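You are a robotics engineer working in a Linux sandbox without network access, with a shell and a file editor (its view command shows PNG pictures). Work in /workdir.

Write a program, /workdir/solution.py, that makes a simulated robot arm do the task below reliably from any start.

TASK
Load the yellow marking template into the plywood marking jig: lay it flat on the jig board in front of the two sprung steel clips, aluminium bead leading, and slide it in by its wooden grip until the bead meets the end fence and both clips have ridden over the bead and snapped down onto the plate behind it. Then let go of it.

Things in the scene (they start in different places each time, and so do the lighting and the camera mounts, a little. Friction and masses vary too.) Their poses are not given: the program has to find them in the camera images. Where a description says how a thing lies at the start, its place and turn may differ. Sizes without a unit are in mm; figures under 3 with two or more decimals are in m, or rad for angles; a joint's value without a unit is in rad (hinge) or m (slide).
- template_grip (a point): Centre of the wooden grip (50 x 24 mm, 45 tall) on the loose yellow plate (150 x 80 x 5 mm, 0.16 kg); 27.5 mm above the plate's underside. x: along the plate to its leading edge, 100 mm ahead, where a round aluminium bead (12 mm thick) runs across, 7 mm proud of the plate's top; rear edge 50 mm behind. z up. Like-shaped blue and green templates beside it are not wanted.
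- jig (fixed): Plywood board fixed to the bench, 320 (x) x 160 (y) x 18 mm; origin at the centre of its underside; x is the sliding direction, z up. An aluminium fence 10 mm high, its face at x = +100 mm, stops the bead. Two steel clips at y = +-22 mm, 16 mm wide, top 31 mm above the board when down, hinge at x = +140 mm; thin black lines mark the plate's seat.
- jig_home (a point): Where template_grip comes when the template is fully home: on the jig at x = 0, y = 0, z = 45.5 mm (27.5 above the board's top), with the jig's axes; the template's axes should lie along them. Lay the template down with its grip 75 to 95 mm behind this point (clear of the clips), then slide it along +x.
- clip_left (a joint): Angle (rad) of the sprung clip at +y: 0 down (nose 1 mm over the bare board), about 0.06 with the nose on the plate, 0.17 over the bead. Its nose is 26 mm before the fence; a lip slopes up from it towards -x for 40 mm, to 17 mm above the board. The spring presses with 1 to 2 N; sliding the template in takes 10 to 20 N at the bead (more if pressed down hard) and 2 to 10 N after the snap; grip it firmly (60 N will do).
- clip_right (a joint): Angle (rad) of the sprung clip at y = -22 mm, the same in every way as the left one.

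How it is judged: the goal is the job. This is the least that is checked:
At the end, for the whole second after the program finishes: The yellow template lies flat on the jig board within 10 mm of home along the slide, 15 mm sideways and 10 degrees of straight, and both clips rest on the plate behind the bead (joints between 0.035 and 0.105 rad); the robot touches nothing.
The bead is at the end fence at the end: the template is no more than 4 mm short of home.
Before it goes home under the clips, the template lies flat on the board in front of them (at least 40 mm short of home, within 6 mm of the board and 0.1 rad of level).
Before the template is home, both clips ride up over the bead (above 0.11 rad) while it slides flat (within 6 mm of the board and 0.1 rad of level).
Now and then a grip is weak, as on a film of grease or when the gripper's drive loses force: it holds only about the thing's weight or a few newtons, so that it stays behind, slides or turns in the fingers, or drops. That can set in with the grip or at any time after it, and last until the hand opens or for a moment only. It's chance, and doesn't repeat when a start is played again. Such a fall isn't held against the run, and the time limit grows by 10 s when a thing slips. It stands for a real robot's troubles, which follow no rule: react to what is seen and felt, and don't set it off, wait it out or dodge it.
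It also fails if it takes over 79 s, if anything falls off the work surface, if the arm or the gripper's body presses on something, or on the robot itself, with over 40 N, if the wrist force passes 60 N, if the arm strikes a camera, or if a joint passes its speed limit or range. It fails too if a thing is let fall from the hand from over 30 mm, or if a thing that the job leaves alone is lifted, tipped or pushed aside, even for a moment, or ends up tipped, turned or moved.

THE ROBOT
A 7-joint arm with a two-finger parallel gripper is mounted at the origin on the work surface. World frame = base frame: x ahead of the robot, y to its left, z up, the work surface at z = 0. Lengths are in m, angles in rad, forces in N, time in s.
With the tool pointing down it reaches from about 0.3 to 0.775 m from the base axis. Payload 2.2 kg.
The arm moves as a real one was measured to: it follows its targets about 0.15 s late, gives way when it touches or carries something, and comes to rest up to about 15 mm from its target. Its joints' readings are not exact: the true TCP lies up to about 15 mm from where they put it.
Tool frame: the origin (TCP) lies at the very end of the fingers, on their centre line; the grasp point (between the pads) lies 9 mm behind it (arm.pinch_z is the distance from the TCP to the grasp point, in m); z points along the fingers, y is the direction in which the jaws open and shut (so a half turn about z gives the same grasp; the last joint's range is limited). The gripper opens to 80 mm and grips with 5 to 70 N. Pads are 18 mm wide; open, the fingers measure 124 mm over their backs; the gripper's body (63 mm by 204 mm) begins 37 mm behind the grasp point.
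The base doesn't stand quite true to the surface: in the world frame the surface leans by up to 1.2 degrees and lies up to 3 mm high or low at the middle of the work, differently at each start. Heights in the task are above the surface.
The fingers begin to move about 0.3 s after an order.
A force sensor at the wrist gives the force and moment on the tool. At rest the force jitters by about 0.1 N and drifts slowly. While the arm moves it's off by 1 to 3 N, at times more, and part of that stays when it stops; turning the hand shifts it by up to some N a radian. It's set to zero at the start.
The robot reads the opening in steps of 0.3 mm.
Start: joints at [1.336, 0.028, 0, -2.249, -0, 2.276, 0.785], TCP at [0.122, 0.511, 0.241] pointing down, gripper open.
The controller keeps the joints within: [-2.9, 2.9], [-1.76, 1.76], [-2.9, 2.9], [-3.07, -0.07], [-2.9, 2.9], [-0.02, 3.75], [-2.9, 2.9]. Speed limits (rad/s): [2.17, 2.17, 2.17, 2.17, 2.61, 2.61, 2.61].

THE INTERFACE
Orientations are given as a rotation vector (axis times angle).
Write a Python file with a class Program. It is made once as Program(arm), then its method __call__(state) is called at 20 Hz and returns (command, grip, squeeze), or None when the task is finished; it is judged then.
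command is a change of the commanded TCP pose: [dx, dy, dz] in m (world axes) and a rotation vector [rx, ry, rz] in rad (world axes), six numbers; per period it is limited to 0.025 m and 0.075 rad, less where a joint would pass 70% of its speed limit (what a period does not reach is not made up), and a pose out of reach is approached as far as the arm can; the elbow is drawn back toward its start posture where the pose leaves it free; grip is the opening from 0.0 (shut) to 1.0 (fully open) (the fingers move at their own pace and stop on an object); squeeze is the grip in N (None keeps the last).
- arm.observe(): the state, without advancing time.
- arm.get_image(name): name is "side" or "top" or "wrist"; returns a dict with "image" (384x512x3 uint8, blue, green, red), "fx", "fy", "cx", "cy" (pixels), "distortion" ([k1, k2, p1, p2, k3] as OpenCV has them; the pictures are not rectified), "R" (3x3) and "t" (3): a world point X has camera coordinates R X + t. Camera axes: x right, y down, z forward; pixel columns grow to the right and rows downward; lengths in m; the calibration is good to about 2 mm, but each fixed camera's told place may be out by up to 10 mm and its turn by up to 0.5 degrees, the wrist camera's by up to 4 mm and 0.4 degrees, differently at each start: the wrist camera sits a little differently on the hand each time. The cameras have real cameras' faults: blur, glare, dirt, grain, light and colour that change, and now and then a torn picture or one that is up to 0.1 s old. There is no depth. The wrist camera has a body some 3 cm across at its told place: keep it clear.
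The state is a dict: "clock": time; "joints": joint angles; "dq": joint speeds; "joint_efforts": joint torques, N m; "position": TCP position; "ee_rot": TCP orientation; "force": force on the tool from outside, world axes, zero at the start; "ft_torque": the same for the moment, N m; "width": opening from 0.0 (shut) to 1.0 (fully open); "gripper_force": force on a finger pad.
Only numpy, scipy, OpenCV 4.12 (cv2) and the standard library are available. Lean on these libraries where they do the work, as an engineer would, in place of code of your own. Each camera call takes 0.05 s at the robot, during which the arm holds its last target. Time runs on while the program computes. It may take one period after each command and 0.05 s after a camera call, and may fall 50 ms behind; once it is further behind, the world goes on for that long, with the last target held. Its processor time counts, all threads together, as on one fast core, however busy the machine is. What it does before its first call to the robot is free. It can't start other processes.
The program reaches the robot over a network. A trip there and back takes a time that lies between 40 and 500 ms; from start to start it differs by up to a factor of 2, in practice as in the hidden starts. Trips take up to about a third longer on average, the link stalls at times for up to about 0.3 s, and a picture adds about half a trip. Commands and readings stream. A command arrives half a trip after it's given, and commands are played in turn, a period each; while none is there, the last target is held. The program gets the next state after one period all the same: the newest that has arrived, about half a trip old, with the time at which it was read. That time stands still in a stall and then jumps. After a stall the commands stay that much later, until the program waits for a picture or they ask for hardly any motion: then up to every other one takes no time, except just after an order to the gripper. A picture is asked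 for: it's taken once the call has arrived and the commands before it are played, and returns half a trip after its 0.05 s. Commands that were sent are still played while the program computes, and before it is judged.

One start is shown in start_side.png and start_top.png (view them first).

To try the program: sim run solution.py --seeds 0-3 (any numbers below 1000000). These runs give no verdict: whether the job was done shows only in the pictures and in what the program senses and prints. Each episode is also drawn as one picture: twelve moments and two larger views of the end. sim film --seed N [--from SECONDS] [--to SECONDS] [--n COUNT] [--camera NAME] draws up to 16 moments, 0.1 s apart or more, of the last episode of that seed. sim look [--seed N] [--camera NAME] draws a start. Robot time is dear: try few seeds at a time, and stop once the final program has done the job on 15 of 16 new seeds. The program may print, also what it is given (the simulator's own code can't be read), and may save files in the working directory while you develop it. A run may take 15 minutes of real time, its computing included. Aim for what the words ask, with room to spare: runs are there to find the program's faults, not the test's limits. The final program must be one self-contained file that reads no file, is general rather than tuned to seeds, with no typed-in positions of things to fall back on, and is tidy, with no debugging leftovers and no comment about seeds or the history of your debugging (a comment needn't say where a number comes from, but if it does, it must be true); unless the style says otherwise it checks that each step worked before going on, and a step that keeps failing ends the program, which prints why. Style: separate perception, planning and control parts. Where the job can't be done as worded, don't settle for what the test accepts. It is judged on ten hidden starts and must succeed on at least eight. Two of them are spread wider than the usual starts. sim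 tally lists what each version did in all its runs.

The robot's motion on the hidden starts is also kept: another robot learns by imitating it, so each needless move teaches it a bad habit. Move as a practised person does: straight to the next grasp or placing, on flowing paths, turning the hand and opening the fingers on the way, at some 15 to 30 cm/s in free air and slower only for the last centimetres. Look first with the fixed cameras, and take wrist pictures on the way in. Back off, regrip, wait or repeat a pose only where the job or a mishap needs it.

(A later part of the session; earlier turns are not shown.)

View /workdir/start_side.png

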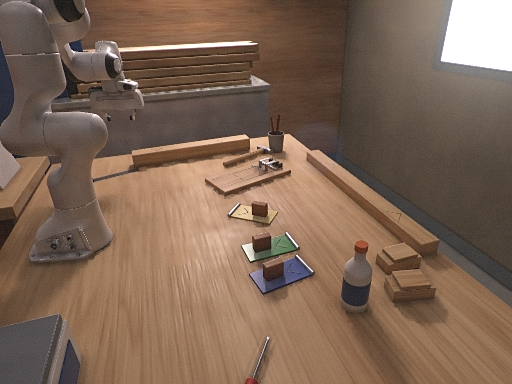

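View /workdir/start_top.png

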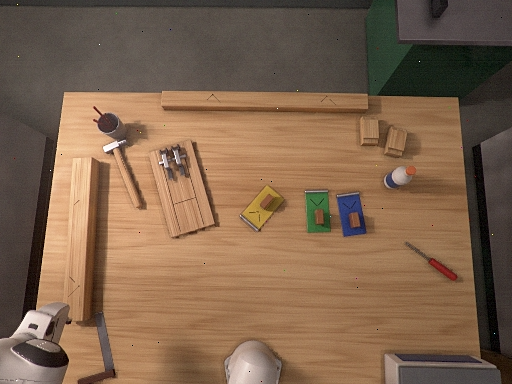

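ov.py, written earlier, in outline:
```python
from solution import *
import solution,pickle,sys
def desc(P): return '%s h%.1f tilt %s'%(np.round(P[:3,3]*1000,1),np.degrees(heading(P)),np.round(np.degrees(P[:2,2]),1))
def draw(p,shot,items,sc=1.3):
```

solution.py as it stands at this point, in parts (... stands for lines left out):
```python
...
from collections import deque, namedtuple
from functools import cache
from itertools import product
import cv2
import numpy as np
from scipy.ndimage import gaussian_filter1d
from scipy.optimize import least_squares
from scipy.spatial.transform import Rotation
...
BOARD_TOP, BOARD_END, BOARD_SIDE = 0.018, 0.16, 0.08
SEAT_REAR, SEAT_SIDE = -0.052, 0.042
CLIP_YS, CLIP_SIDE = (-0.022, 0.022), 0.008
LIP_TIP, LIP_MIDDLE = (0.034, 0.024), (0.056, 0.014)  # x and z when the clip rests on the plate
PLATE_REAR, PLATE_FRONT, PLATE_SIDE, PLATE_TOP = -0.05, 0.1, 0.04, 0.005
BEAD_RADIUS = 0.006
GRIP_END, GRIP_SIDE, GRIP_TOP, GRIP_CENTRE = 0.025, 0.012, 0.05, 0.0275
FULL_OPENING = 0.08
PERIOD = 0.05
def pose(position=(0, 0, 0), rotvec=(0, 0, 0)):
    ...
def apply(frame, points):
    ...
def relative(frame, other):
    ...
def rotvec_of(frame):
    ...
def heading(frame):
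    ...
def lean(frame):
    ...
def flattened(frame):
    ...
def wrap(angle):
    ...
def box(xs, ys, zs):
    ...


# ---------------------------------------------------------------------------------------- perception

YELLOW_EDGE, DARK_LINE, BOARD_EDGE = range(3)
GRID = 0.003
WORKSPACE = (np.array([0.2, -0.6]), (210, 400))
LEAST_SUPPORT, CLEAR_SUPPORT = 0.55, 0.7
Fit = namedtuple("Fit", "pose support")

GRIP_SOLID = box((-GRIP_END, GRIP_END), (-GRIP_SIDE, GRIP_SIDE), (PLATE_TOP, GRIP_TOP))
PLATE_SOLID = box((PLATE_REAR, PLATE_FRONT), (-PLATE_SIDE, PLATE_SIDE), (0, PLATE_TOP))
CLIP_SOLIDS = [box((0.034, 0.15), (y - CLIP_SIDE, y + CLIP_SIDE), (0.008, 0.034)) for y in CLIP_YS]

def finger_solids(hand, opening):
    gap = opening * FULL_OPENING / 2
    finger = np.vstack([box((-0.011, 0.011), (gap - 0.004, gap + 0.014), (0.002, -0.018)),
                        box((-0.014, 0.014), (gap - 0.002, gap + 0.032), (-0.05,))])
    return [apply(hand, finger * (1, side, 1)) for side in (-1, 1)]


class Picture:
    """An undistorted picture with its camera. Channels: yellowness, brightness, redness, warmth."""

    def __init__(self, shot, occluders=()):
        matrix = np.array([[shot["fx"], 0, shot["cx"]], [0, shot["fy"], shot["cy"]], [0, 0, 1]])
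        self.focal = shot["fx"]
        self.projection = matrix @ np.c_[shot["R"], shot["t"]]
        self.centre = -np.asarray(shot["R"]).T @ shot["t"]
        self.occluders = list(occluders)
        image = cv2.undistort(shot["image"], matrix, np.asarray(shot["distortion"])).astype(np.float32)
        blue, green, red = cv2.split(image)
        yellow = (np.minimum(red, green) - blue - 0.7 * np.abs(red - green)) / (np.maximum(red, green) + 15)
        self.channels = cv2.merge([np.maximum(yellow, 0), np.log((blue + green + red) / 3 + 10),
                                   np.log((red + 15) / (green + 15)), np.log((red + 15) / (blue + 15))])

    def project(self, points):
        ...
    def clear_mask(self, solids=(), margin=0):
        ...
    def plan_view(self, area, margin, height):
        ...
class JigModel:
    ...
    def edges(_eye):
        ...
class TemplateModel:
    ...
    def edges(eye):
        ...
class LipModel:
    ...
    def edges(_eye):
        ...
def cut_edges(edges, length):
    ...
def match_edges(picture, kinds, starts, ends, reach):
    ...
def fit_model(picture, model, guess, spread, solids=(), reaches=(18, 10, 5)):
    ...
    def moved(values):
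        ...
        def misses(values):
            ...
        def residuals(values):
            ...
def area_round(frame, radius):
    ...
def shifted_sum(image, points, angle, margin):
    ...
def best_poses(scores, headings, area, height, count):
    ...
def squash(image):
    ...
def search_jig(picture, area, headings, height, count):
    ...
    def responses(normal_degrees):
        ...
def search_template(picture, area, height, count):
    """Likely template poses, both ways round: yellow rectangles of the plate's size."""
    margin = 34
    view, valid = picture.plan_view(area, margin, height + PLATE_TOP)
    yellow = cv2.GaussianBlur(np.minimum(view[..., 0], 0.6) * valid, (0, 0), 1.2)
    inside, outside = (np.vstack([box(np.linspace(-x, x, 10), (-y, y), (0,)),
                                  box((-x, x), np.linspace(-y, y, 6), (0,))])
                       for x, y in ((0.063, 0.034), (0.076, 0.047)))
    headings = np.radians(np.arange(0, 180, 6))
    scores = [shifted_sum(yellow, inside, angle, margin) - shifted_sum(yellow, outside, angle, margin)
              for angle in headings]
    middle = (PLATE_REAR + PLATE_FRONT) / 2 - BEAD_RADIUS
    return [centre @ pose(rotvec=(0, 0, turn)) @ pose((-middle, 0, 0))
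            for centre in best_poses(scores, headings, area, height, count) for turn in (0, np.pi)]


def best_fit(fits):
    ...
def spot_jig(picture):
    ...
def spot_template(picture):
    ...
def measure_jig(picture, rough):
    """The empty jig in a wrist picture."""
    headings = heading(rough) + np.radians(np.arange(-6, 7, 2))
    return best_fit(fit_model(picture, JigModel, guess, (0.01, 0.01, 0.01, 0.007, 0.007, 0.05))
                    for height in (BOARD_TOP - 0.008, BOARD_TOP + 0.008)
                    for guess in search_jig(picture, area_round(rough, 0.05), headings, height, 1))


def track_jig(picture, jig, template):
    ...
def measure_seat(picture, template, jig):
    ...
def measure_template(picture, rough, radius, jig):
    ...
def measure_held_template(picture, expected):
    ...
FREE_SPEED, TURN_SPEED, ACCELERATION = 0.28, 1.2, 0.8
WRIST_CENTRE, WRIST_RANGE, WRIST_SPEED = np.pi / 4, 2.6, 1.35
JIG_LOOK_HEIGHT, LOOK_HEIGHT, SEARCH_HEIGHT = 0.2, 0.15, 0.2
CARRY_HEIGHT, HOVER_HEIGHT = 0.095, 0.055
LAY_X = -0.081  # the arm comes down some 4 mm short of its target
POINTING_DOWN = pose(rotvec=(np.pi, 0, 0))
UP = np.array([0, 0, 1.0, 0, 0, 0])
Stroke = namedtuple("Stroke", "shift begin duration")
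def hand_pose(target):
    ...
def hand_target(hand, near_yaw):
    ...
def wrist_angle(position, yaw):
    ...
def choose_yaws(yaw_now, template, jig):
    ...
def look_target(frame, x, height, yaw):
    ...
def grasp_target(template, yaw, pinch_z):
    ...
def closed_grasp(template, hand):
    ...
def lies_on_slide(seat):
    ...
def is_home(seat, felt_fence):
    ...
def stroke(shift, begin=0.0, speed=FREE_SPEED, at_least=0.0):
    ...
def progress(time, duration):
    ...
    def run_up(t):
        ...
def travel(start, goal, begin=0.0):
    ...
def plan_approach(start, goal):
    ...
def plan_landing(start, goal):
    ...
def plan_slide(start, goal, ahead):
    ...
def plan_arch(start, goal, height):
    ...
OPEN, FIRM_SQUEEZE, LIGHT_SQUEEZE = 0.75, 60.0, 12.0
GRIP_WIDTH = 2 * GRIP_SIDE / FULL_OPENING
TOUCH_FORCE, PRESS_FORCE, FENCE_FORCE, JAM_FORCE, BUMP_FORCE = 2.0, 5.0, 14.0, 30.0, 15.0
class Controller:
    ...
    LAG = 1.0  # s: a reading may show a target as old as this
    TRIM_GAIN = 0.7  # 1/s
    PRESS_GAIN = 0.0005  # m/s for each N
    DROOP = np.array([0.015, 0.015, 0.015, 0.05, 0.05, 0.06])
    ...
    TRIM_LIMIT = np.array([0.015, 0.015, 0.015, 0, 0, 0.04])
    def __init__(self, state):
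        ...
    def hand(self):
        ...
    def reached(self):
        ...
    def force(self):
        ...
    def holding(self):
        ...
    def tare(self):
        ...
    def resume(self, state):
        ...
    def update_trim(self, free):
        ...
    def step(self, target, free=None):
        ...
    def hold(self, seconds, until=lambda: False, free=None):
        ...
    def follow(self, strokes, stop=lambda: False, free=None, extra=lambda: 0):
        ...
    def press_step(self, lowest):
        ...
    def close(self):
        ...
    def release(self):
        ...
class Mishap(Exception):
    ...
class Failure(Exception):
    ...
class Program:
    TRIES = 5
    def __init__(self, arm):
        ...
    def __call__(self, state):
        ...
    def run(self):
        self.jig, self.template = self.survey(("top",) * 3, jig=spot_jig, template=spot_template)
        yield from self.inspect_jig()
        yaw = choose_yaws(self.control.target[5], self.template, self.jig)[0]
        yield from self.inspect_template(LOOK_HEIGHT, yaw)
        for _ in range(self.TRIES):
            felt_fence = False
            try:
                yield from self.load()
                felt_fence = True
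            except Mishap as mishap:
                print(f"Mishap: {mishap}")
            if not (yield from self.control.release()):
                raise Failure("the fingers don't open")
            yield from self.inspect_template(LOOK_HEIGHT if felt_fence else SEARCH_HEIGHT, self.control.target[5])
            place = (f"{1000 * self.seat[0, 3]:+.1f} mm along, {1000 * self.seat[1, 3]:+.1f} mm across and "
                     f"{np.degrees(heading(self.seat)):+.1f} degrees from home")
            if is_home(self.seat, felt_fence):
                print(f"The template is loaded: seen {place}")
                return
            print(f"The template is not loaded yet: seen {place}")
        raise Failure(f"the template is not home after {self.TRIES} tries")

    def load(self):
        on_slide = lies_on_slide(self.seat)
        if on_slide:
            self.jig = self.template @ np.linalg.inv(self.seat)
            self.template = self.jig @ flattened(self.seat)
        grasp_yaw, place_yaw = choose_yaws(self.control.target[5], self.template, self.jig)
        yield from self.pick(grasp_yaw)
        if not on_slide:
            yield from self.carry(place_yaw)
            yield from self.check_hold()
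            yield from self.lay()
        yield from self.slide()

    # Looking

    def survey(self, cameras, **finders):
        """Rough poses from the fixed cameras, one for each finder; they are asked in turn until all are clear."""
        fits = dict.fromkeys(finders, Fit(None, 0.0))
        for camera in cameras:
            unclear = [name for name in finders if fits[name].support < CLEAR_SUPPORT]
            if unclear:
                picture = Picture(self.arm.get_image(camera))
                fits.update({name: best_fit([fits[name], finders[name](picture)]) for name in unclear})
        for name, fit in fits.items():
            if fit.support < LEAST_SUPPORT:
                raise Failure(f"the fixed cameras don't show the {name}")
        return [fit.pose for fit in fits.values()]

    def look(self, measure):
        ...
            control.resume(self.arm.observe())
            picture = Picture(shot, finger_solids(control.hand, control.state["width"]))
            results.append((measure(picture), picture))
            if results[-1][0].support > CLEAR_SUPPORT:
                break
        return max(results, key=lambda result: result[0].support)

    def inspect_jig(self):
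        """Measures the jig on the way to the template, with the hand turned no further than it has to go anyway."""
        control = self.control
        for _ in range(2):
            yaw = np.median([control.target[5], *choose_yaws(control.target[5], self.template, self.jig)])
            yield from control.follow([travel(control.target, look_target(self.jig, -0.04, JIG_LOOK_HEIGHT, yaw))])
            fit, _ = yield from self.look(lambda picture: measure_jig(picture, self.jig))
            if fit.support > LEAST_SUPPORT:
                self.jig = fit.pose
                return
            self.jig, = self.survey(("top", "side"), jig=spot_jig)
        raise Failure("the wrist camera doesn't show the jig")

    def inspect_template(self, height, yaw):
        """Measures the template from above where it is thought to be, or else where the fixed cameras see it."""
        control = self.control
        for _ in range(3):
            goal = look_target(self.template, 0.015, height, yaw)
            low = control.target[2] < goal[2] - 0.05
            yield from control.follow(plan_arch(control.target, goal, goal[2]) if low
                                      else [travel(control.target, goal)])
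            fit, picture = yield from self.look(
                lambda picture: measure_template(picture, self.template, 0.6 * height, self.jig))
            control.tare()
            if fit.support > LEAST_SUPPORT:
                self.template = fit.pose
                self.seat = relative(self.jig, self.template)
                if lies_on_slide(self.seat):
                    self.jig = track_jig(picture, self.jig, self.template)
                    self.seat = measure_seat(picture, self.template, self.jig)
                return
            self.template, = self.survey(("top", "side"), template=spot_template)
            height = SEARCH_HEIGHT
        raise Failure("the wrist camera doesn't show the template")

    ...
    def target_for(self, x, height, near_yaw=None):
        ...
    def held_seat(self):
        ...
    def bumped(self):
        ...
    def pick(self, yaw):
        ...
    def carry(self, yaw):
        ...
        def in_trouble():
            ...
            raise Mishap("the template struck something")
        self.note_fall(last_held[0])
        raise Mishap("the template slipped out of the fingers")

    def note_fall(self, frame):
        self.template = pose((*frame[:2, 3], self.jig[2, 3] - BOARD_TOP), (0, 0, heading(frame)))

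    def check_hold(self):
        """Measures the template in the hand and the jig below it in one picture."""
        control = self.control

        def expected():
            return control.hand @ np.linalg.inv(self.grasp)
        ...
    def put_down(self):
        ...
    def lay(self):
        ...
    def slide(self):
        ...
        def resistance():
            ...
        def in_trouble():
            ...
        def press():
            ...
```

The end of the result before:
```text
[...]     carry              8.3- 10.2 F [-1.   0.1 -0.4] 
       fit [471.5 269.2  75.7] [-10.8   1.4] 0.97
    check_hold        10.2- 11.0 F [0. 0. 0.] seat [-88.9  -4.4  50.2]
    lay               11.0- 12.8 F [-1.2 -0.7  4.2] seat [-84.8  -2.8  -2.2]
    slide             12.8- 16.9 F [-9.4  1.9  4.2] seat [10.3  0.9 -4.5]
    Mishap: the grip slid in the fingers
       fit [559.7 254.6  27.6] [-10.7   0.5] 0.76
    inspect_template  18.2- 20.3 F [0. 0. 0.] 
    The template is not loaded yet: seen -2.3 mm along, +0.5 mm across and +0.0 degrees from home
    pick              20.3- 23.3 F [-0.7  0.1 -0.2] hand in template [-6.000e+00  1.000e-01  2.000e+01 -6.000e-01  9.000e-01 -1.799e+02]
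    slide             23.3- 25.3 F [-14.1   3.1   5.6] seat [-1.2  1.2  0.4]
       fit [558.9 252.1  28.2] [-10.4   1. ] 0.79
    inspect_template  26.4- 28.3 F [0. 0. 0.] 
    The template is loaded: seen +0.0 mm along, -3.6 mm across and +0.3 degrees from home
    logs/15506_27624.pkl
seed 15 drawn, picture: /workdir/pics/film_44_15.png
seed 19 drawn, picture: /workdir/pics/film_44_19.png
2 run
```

```bash
cd /workdir; cat > col.py <<'E'
from ov import *
import glob
np.set_printoptions(precision=2)
def c(v): b,g,r=v; return np.array([np.log(r/g),np.log(g/b)])
def st(shot,p,T):
    im=shot['image']; px=p.project(apply(T,box((-.04,-.02,0,.03,.07,.08),(-.03,.03),(.005,)))).astype(int); v=np.median(im[px[:,1].clip(0,383),px[:,0].clip(0,511)],0); w=np.median(im[100:280,100:420].reshape(-1,3),0) if p.centre[2]>.8 else np.median(im.reshape(-1,3),0)
    print(v,c(v),w,c(w),c(v)-c(w))
for f in sorted(glob.glob('data/cap_*')):
    sh=pickle.load(open(f,'rb'))['top']; p=Picture(sh); st(sh,p,spot_template(p).pose)
print(); seen=set()
for f in sorted(glob.glob('logs/*.pkl')+glob.glob('old/*.pkl')):
    p,sh,h,ph,j,t,g=load(f)[1]; k=tuple((t[:2,3]*100).round())
    if k not in seen: seen.add(k); st(sh,p,measure_template(p,t,.09,j).pose)
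E
python3 col.py
```

```text
[ 68.5 149.  159.5] [0.07 0.78] [ 88. 117. 147.] [0.23 0.28] [-0.16  0.49]
[ 79.5 167.5 176. ] [0.05 0.75] [102. 139. 168.] [0.19 0.31] [-0.14  0.44]
[ 36.5 106.  127.5] [0.18 1.07] [ 68. 106. 136.] [0.25 0.44] [-0.06  0.62]
[ 48.  125.5 153.5] [0.2  0.96] [ 72. 107. 141.] [0.28 0.4 ] [-0.07  0.56]
[ 87.5 170.5 192.5] [0.12 0.67] [122. 150. 174.] [0.15 0.21] [-0.03  0.46]
[ 49. 117. 141.] [0.19 0.87] [ 85. 117. 147.] [0.23 0.32] [-0.04  0.55]
[ 53.  132.  163.5] [0.21 0.91] [ 79. 110. 151.] [0.32 0.33] [-0.1   0.58]
[ 49.  129.5 152.5] [0.16 0.97] [ 74. 114. 151.] [0.28 0.43] [-0.12  0.54]
[ 39.5 101.  115. ] [0.13 0.94] [ 63.  90. 122.] [0.3  0.36] [-0.17  0.58]
[ 91. 203. 238.] [0.16 0.8 ] [134. 184. 231.] [0.23 0.32] [-0.07  0.49]
[ 61.  142.5 163. ] [0.13 0.85] [ 86. 120. 164.] [0.31 0.33] [-0.18  0.52]
[129.  247.  248.5] [0.01 0.65] [163. 216. 242.] [0.11 0.28] [-0.11  0.37]
[ 50.  122.5 147. ] [0.18 0.9 ] [ 74. 108. 139.] [0.25 0.38] [-0.07  0.52]
[ 79.5 184.  217.5] [0.17 0.84] [ 87. 123. 167.] [0.31 0.35] [-0.14  0.49]
[ 54. 129. 148.] [0.14 0.87] [ 87. 123. 143.] [0.15 0.35] [-0.01  0.52]
[ 66.  162.  180.5] [0.11 0.9 ] [ 81. 116. 148.] [0.24 0.36] [-0.14  0.54]

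[ 85.5 163.5 180.5] [0.1  0.65] [ 97. 137. 163.] [0.17 0.35] [-0.07  0.3 ]
[ 63.  122.  147.5] [0.19 0.66] [ 81. 105. 132.] [0.23 0.26] [-0.04  0.4 ]
[ 86.5 148.  145.5] [-0.02  0.54] [100. 125. 134.] [0.07 0.22] [-0.09  0.31]
[ 89.  165.5 180.5] [0.09 0.62] [111. 141. 168.] [0.18 0.24] [-0.09  0.38]
[ 79.5 149.  165. ] [0.1  0.63] [104. 131. 162.] [0.21 0.23] [-0.11  0.4 ]
[ 83.5 141.  169. ] [0.18 0.52] [100. 124. 155.] [0.22 0.22] [-0.04  0.31]
[ 87.5 173.  173. ] [0.   0.68] [106. 145. 172.] [0.17 0.31] [-0.17  0.37]
[ 85.5 168.5 177.5] [0.05 0.68] [100. 133. 163.] [0.2  0.29] [-0.15  0.39]
[ 89.  169.5 191. ] [0.12 0.64] [102. 135. 163.] [0.19 0.28] [-0.07  0.36]
[ 71.  137.5 146. ] [0.06 0.66] [ 78. 102. 121.] [0.17 0.27] [-0.11  0.39]
[ 87.5 155.5 186.5] [0.18 0.58] [103. 131. 160.] [0.2  0.24] [-0.02  0.33]
[108.  191.  201.5] [0.05 0.57] [116. 139. 162.] [0.15 0.18] [-0.1   0.39]
[ 85.5 155.  168. ] [0.08 0.59] [ 97. 127. 151.] [0.17 0.27] [-0.09  0.33]
[ 83.5 154.5 177. ] [0.14 0.62] [ 95. 132. 162.] [0.2  0.33] [-0.07  0.29]
[ 84.5 137.  146. ] [0.06 0.48] [ 76. 100. 113.] [0.12 0.27] [-0.06  0.21]
[ 58.  127.5 153.5] [0.19 0.79] [ 69. 107. 135.] [0.23 0.44] [-0.05  0.35]
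[ 62.5 115.5 132. ] [0.13 0.61] [ 77. 104. 122.] [0.16 0.3 ] [-0.03  0.31]
[127. 235. 246.] [0.05 0.62] [141. 189. 232.] [0.2  0.29] [-0.16  0.32]
[ 83.  155.  177.5] [0.14 0.62] [ 95. 132. 162.] [0.2  0.33] [-0.07  0.3 ]
[ 72. 132. 157.] [0.17 0.61] [ 89. 116. 144.] [0.22 0.26] [-0.04  0.34]
[ 66.  130.5 133. ] [0.02 0.68] [ 82. 109. 126.] [0.14 0.28] [-0.13  0.4 ]
```

```bash
cd /workdir; python3 - <<'E'
s=open('solution.py').read()
def rep(a,b):
    global s
    assert s.count(a)==1,(s.count(a),a); s=s.replace(a,b)
rep('''        yellow = (np.minimum(red, green) - blue - 0.7 * np.abs(red - green)) / (np.maximum(red, green) + 15)
        self.channels = cv2.merge([np.maximum(yellow, 0), np.log''','''        self.channels = cv2.merge([yellowness(image), np.log''')
rep('''class Picture:''','''def yellowness(image):
    """High on the plate, low on wood, zero on green, blue and steel. The light's colour is read off the bench."""
    blue, green, red = cv2.split(cv2.GaussianBlur(image, (0, 0), 0.6) + 1)
    middle = np.s_[image.shape[0] // 3:3 * image.shape[0] // 4:3, ::3]
    red *= 1.23 / np.percentile(red[middle] / green[middle], 60)
    blue *= 0.76 / np.percentile(blue[middle] / green[middle], 60)
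    yellow = np.minimum(red, green) - blue - 0.7 * np.abs(red - green)
    return np.maximum(yellow, 0) / (np.maximum(red, green) + 15)


class Picture:''')
rep('''    return [centre @ pose(rotvec=(0, 0, turn)) @ pose((-middle, 0, 0))
            for centre in best_poses(scores, headings, area, height, count) for turn in (0, np.pi)]
''','''    grip = box(np.linspace(-0.02, 0.02, 9), (-0.005, 0, 0.005), (0.025, 0.04))

    def yellow_at_grip(frame):
        pixels = picture.project(apply(frame, grip)).astype(np.float32)
        return cv2.remap(picture.channels, pixels[None], None, cv2.INTER_LINEAR, borderValue=0.3)[..., 0].mean()

    return [min((centre @ pose(rotvec=(0, 0, turn)) @ pose((-middle, 0, 0)) for turn in (0, np.pi)), key=yellow_at_grip)
            for centre in best_poses(scores, headings, area, height, count)]
''')
rep('"""Likely template poses, both ways round: yellow rectangles of the plate\'s size."""','"""Likely template poses: yellow rectangles of the plate\'s size, turned so that the grip isn\'t yellow."""')
rep('''    headings = heading(rough) + np.radians(np.arange(-6, 7, 2))
    return best_fit(fit_model(picture, JigModel, guess, (0.01, 0.01, 0.01, 0.007, 0.007, 0.05))
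                    for height in (BOARD_TOP - 0.008, BOARD_TOP + 0.008)
                    for guess in search_jig(picture, area_round(rough, 0.05), headings, height, 1))
''','''    headings = heading(rough) + np.radians([flip + turn for flip in (0, 180) for turn in range(-9, 10, 3)])
    guess, = search_jig(picture, area_round(rough, 0.15), headings, BOARD_TOP, 1)
    return best_fit(fit_model(picture, JigModel, pose((0, 0, rise)) @ guess, (0.01, 0.01, 0.015, 0.007, 0.007, 0.05),
                              reaches=(18, 12, 8, 5)) for rise in (0, 0.012))
''')
open('solution.py','w').write(s)
E
sed -i "s/def err(a,b): return .*/def err(a,b): return np.linalg.norm(a[:2,3]-b[:2,3])>0.008 or abs(wrap(heading(a)-heading(b)))>0.07\ndef how(a,b): return '(%d,%d,%d)'%(*(relative(a,b)[:2,3]*1000),np.degrees(heading(relative(a,b)))) if err(a,b) else ''/; s/'X'\*int(err(\([JT]\),\([a-z]\).pose))/how(\1,\2.pose)/g" stress.py;  OMP_NUM_THREADS=1 python3 stress.py
cat > reg.py <<'E'
from ov import *
import glob,time
for f in sorted(glob.glob('logs/*.pkl')+glob.glob('old/*.pkl')):
    o=[]; L=load(f)
    for k,(p,sh,h,ph,j,t,g) in enumerate(L):
        t0=time.time()
        if ph=='inspect_jig':
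            fit=measure_jig(p,j); dt=time.time()-t0; nxt=L[k+1][4]; f2=measure_jig(p,j@pose((-.07,0.02,0),(0,0,np.pi))); o.append('J%d dz%+.0f flip%.0f t%.2f'%(100*fit.support,1000*(fit.pose-nxt)[2,3],1000*np.abs(f2.pose-fit.pose)[:3,3].max(),dt))
        elif ph=='check_hold':
            e=h@np.linalg.inv(g); fit=measure_held_template(p,e); o.append('H%d'%(100*fit.support))
        elif ph=='inspect_template':
            fit=measure_template(p,t,.12,j); s=relative(j,fit.pose); o.append('T%d'%(100*fit.support)+(':%+.1f'%(1000*measure_seat(p,fit.pose,track_jig(p,j,fit.pose))[0,3]) if lies_on_slide(s) else ''))
    print(f[-15:],*o)
E
OMP_NUM_THREADS=1 python3 reg.py
```

```text
top 0 75(-6,0,179) 87 97 90(-9,0,179) 58 75(-10,0,179) 82 88(-8,0,179) 96 49 84(-9,0,179) 66(250,-649,-79) 88 92 96 98 | 66 38(28,194,142) 78 68 27(194,-40,116) 70 80 88 100 54(314,-60,-160) 88 61(44,-128,-100) 84 63(-9,282,-145) 69 63
top 1 98 94 98 96 92 94 86 97 94 98 95 80 87 99 97 97 | 81 77 87 83 82 81 89 89 86 72 91 97 87 93 85 89
top 2 99 97 97 96 90 95 94 98 98 100 96 66 90 99 99 97 | 100 100 100 97 97 100 100 100 100 85 100 95 97 100 100 99
top 3 99 97 97 96 90 95 93 97 98 100 96 48 90 99 99 97 | 100 100 100 95 95 100 100 100 100 93 100 100 97 100 100 99
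top 4 95 94 96 92 84 93 85 95 94 97 92 46 87 96 88 95 | 100 100 100 100 90 100 100 100 99 91 99 98 97 99 100 96
top 5 99 97 97 96 90 95 94 98 98 99 96 60 90 99 98 97 | 100 97 100 97 87 100 100 100 100 89 100 100 97 100 100 99
wrist -1 100 78 95 76 93 100 100 100 100 89 100 | 92 92 95 95 93 94 99 97 94 80 89 | 85:+1 87:+1 97:+1 86:-0 91:+0 87:-0 95:+1 88:+1 76:-0
wrist 0 90 77 87 74 84 92 93 89 92 88 95 | 81 81 96 91 91 77 75 89 77 64 80 | 14:-74 73:+2 92:-0 86:+1 76:+0 91:-1 77:+2 81:+1 19:-63
wrist 1 99 85 97 84 96 98 99 96 100 92 96 | 83 83 95 84 85 94 85 87 88 77 93 | 83:-0 77:+1 94:+0 87:-1 86:+1 90:-1 88:+1 83:+3 62:+1
wrist 2 100 78 95 76 93 100 100 100 100 89 100 | 92 92 95 95 93 94 99 97 94 81 91 | 85:+1 87:+2 97:+1 86:-0 88:+0 87:-0 95:+1 89:+1 76:+0
wrist 3 100 78 96 76 95 100 100 100 100 88 100 | 92 90 95 97 91 94 99 100 94 79 87 | 90:+1 87:+1 97:+1 86:-0 88:+1 87:-0 95:+1 89:+1 79:+0
wrist 4 99 91 96 77 98 99 99 99 99 92 99 | 92 91 97 97 93 94 99 100 94 76 93 | 85:+1 86:+2 97:+1 86:-0 88:+0 90:-0 96:+1 85:+1 74:-1
wrist 5 100 78 95 76 96 100 100 100 100 89 100 | 92 92 95 97 93 94 99 97 94 80 91 | 85:+1 87:+1 97:+1 86:-0 88:+0 87:-0 98:+1 82:+1 87:+0
14968_10709.pkl J100 dz+0 flip0 t0.09 T92 H94 T85:+1.1
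14970_10710.pkl J76 dz+0 flip0 t0.07 T93 H97 T90:+0.2
14971_10713.pkl J78 dz+0 flip0 t0.07 T92 H95 T87:+1.4
14975_10712.pkl J78 dz+0 flip0 t0.09 T92 H95 T100:+1.3
14997_11475.pkl J95 dz+0 flip0 t0.06 T95 H100 T97:+0.6
14998_11532.pkl J96 dz+0 flip0 t0.09 T91 H90 T77:+0.6 T73:+0.6
15087_15327.pkl J76 dz+0 flip0 t0.09 T95 H97
15087_15328.pkl J95 dz+0 flip0 t0.06 T93 H93
15087_15329.pkl J93 dz-0 flip0 t0.07 T93 H100
15090_15330.pkl J92 dz-0 flip0 t0.06 T91 H95
15137_18381.pkl J100 dz+0 flip0 t0.07 T94 H14 H12 T93:-86.0 T86:-0.1
15140_18378.pkl J97 dz+0 flip0 t0.08 T100 H45 H45 T93:-91.9 T88:+1.3
15141_18376.pkl J100 dz+0 flip0 t0.07 T99 T93 H95 T91:+0.4
15151_18387.pkl J90 dz-0 flip0 t0.07 T95 T95 H93 T88:+0.6
15190_21794.pkl J100 dz+0 flip0 t0.06 T97 H93 T100:-58.2 T87:-0.2
15259_23668.pkl J75 dz+0 flip0 t0.07 T91 T97 H95 T78:+1.1
15259_23671.pkl J100 dz+0 flip0 t0.06 T94 H5 H6 T85 H100 T95:+1.2
15262_23669.pkl J95 dz+0 flip0 t0.06 T91 T93 H94 T96:+1.0
15292_26027.pkl J89 dz+0 flip0 t0.09 T80 H95 T88:+1.5
15297_26030.pkl J82 dz+0 flip0 t0.09 T97 H93 T100:+0.1
15506_27624.pkl J100 dz+0 flip0 t0.08 T89 H95 T80:-0.9 T76:-0.1
15515_27623.pkl J91 dz+0 flip0 t0.08 T95 T96 H95 T87:+0.7
/14691_7023.pkl J84 dz-5 flip0 t0.08 T93 H93 T100:+0.3
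/14691_7027.pkl J77 dz-3 flip0 t0.11 T93 H93 T92:+1.5
/14734_7029.pkl J89 dz-1 flip0 t0.10 T91 H97 T86:-1.1 T95:-0.9 T95:-1.0 T89:-1.3 T86:-0.7
/14735_7025.pkl J98 dz-1 flip0 t0.08 T91 H94 T95:+0.9 T87:-0.8 T93:-0.6 T93:-0.8 T90:-0.3
```

```bash
cd /workdir; python3 - <<'E'
s=open('solution.py').read()
def rep(a,b):
    global s
    assert s.count(a)==1,(s.count(a),a); s=s.replace(a,b)
a=s.index('    def survey('); b=s.index('    def look(')
s=s[:a]+'''    def survey(self, name, spot, cameras, picture=None):
        """A rough pose from the picture, if there is one, and then from the fixed cameras in turn until it is clear."""
        fit = spot(picture) if picture else Fit(None, 0.0)
        for camera in cameras:
            if fit.support < CLEAR_SUPPORT:
                fit = best_fit([fit, spot(Picture(self.arm.get_image(camera)))])
        if fit.support < LEAST_SUPPORT:
            raise Failure(f"the fixed cameras don't show the {name}")
        return fit.pose

'''+s[b:]
rep('''        self.jig, self.template = self.survey(("top",) * 3, jig=spot_jig, template=spot_template)
''','''        overview = Picture(self.arm.get_image("top"))
        self.jig = self.survey("jig", spot_jig, ("top", "top"), overview)
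        self.template = self.survey("template", spot_template, ("top", "side"), overview)
''')
rep('self.jig, = self.survey(("top", "side"), jig=spot_jig)','self.jig = self.survey("jig", spot_jig, ("side", "top"))')
rep('self.template, = self.survey(("top", "side"), template=spot_template)','self.template = self.survey("template", spot_template, ("top", "side"))')
rep("LEAST_SUPPORT, CLEAR_SUPPORT = 0.55, 0.7","LEAST_SUPPORT, CLEAR_SUPPORT = 0.5, 0.7")
open('solution.py','w').write(s)
E
(cat solution.py wrap.txt; echo "PH,MODE,N0,N1,Q='carry','weak',15,16,5."; cat inj.txt; cat <<'E'
_g=grasp_target; _n=[]
def grasp_target(t,y,p):
    _n.append(1)
    return _g(t@pose((-0.017,0,0.008)) if len(_n)==1 else t,y,p)
E
) > i2.py; sim run i2.py --seeds 15,20,21
```

```text
seed 15: ran (28.75 s, 0.68 s of it while the program computed)
  peaks (forces smoothed over 0.04 s; joint_speed as a share of its limit): {'wrist_N': 18.64, 'joint_speed': 0.41}
  printed:
       fit [637.9 131.1  28. ] [-11.4   0.3] 0.9
    inspect_jig        0.0-  4.2 F [-0.3  0.2 -0. ] 
       fit [ 584.8 -114.7    9.6] [-47.    0.5] 0.96
    inspect_template   4.2-  6.6 F [0. 0. 0.] 
    pick               6.6-  9.0 F [-0.3  0.   0.5] hand in template [ -20.2   -1.4   26.4   -0.3    1.2 -179.3]
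    carry              9.0- 10.9 F [ 0.1 -0.3 -2. ] 
       fit [549.5 146.3  79.3] [-11.2   1.3] 0.39
       fit [550.  146.   79.3] [-11.2   1.3] 0.39
    put_down          12.4- 15.4 F [-2.4 -2.3  6.2] seat [-88.7  -3.6   7.3]
    check_hold        10.9- 15.4 F [-2.4 -2.3  6.2] seat [-88.7  -3.6   7.3]
    Mishap: the template moved in the fingers
       fit [552.5 138.2  30.5] [-11.1   1. ] 0.94
    inspect_template  16.4- 18.4 F [0. 0. 0.] 
    The template is not loaded yet: seen -86.4 mm along, -7.7 mm across and +0.1 degrees from home
    pick              18.4- 21.1 F [-0.1 -0.2 -0.8] hand in template [ -2.3  -0.4  19.   -0.4   1.1 180. ]
    slide             21.1- 24.2 F [-14.1   2.    7.6] seat [-2.2  2.1  1. ]
       fit [636.5 125.8  30.8] [-9.7  1.1] 0.89
    inspect_template  25.3- 27.2 F [0. 0. 0.] 
    The template is loaded: seen -0.1 mm along, -5.1 mm across and +1.6 degrees from home
    logs/15755_29412.pkl
seed 20: ran (22.14 s, 0.6 s of it while the program computed)
  peaks (forces smoothed over 0.04 s; joint_speed as a share of its limit): {'wrist_N': 19.86, 'joint_speed': 0.25}
  printed:
       fit [548.7 327.4  23.5] [5.4 0.5] 0.97
    inspect_jig        0.0-  3.9 F [ 0.3 -0.2 -0. ] 
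       fit [ 592.  -183.1   14.8] [3.2 1.2] 0.88
    inspect_template   3.9-  7.2 F [0. 0. 0.] 
    pick               7.2-  9.5 F [-1.6 -0.3  4.9] hand in template [-20.1   1.5  26.6   0.5   0.4   1.1]
    carry              9.5- 12.3 F [ 0.2 -0.  -1.3] 
       fit [458.9 316.7  71.3] [5.3 2.9] 0.88
    check_hold        12.3- 13.1 F [0. 0. 0.] seat [-90.5  -1.8  51.9]
    lay               13.1- 14.9 F [-0.8 -0.5  3.1] seat [-85.2  -1.7   3.9]
    slide             14.9- 17.4 F [-14.5  -3.6  10.1] seat [-3.  -0.6  2.5]
       fit [549.7 324.1  25. ] [5.  0.6] 0.83
    inspect_template  18.7- 20.6 F [0. 0. 0.] 
    The template is loaded: seen +1.7 mm along, -3.6 mm across and -0.5 degrees from home
    logs/15747_29413.pkl
seed 21: ran (29.64 s, 0.88 s of it while the program computed)
  peaks (forces smoothed over 0.04 s; joint_speed as a share of its limit): {'wrist_N': 18.28, 'joint_speed': 0.54}
  printed:
       fit [557.2 305.3  25.9] [-9.6  0. ] 0.98
    inspect_jig        0.0-  3.8 F [-0.1  0.  -0.1] 
       fit [ 455.  -387.1   16.5] [-30.9   0.4] 0.94
    inspect_template   3.8-  7.7 F [0. 0. 0.] 
    pick               7.7- 10.2 F [-0.  -0.3 -0.1] hand in template [ -20.2    1.5   26.5    0.4    1.3 -179.2]
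    carry             10.2- 13.7 F [-1.  -1.  -1.3] 
       fit [468.  319.5  75.7] [-9.5  1.4] 0.71
    check_hold        13.7- 14.4 F [0. 0. 0.] seat [-89.8  -0.4  51.3]
    put_down          16.0- 16.4 F [-3.3  0.7 12. ] seat [-83.7  -2.4   2.1]
    lay               14.4- 16.4 F [-3.3  0.7 12. ] seat [-83.7  -2.4   2.1]
    Mishap: the template touched down askew
       fit [488.2 314.3  27.8] [-10.    1.3] 0.99
    inspect_template  17.5- 19.4 F [0. 0. 0.] 
    The template is not loaded yet: seen -69.7 mm along, -1.4 mm across and -0.4 degrees from home
    pick              19.4- 22.2 F [-0.4 -0.   0.8] hand in template [  -1.5    0.    19.8   -0.6    0.9 -179.9]
    slide             22.2- 25.2 F [-14.2   1.2   6.6] seat [-0.1  0.7  0.4]
       fit [556.1 303.4  26.4] [-9.5  1. ] 0.94
    inspect_template  26.3- 28.1 F [0. 0. 0.] 
    The template is loaded: seen +0.1 mm along, -1.8 mm across and -0.1 degrees from home
    logs/15757_29416.pkl
seed 15 drawn, picture: /workdir/pics/film_47_15.png
seed 20 drawn, picture: /workdir/pics/film_47_20.png
seed 21 drawn, picture: /workdir/pics/film_47_21.png
3 run
```

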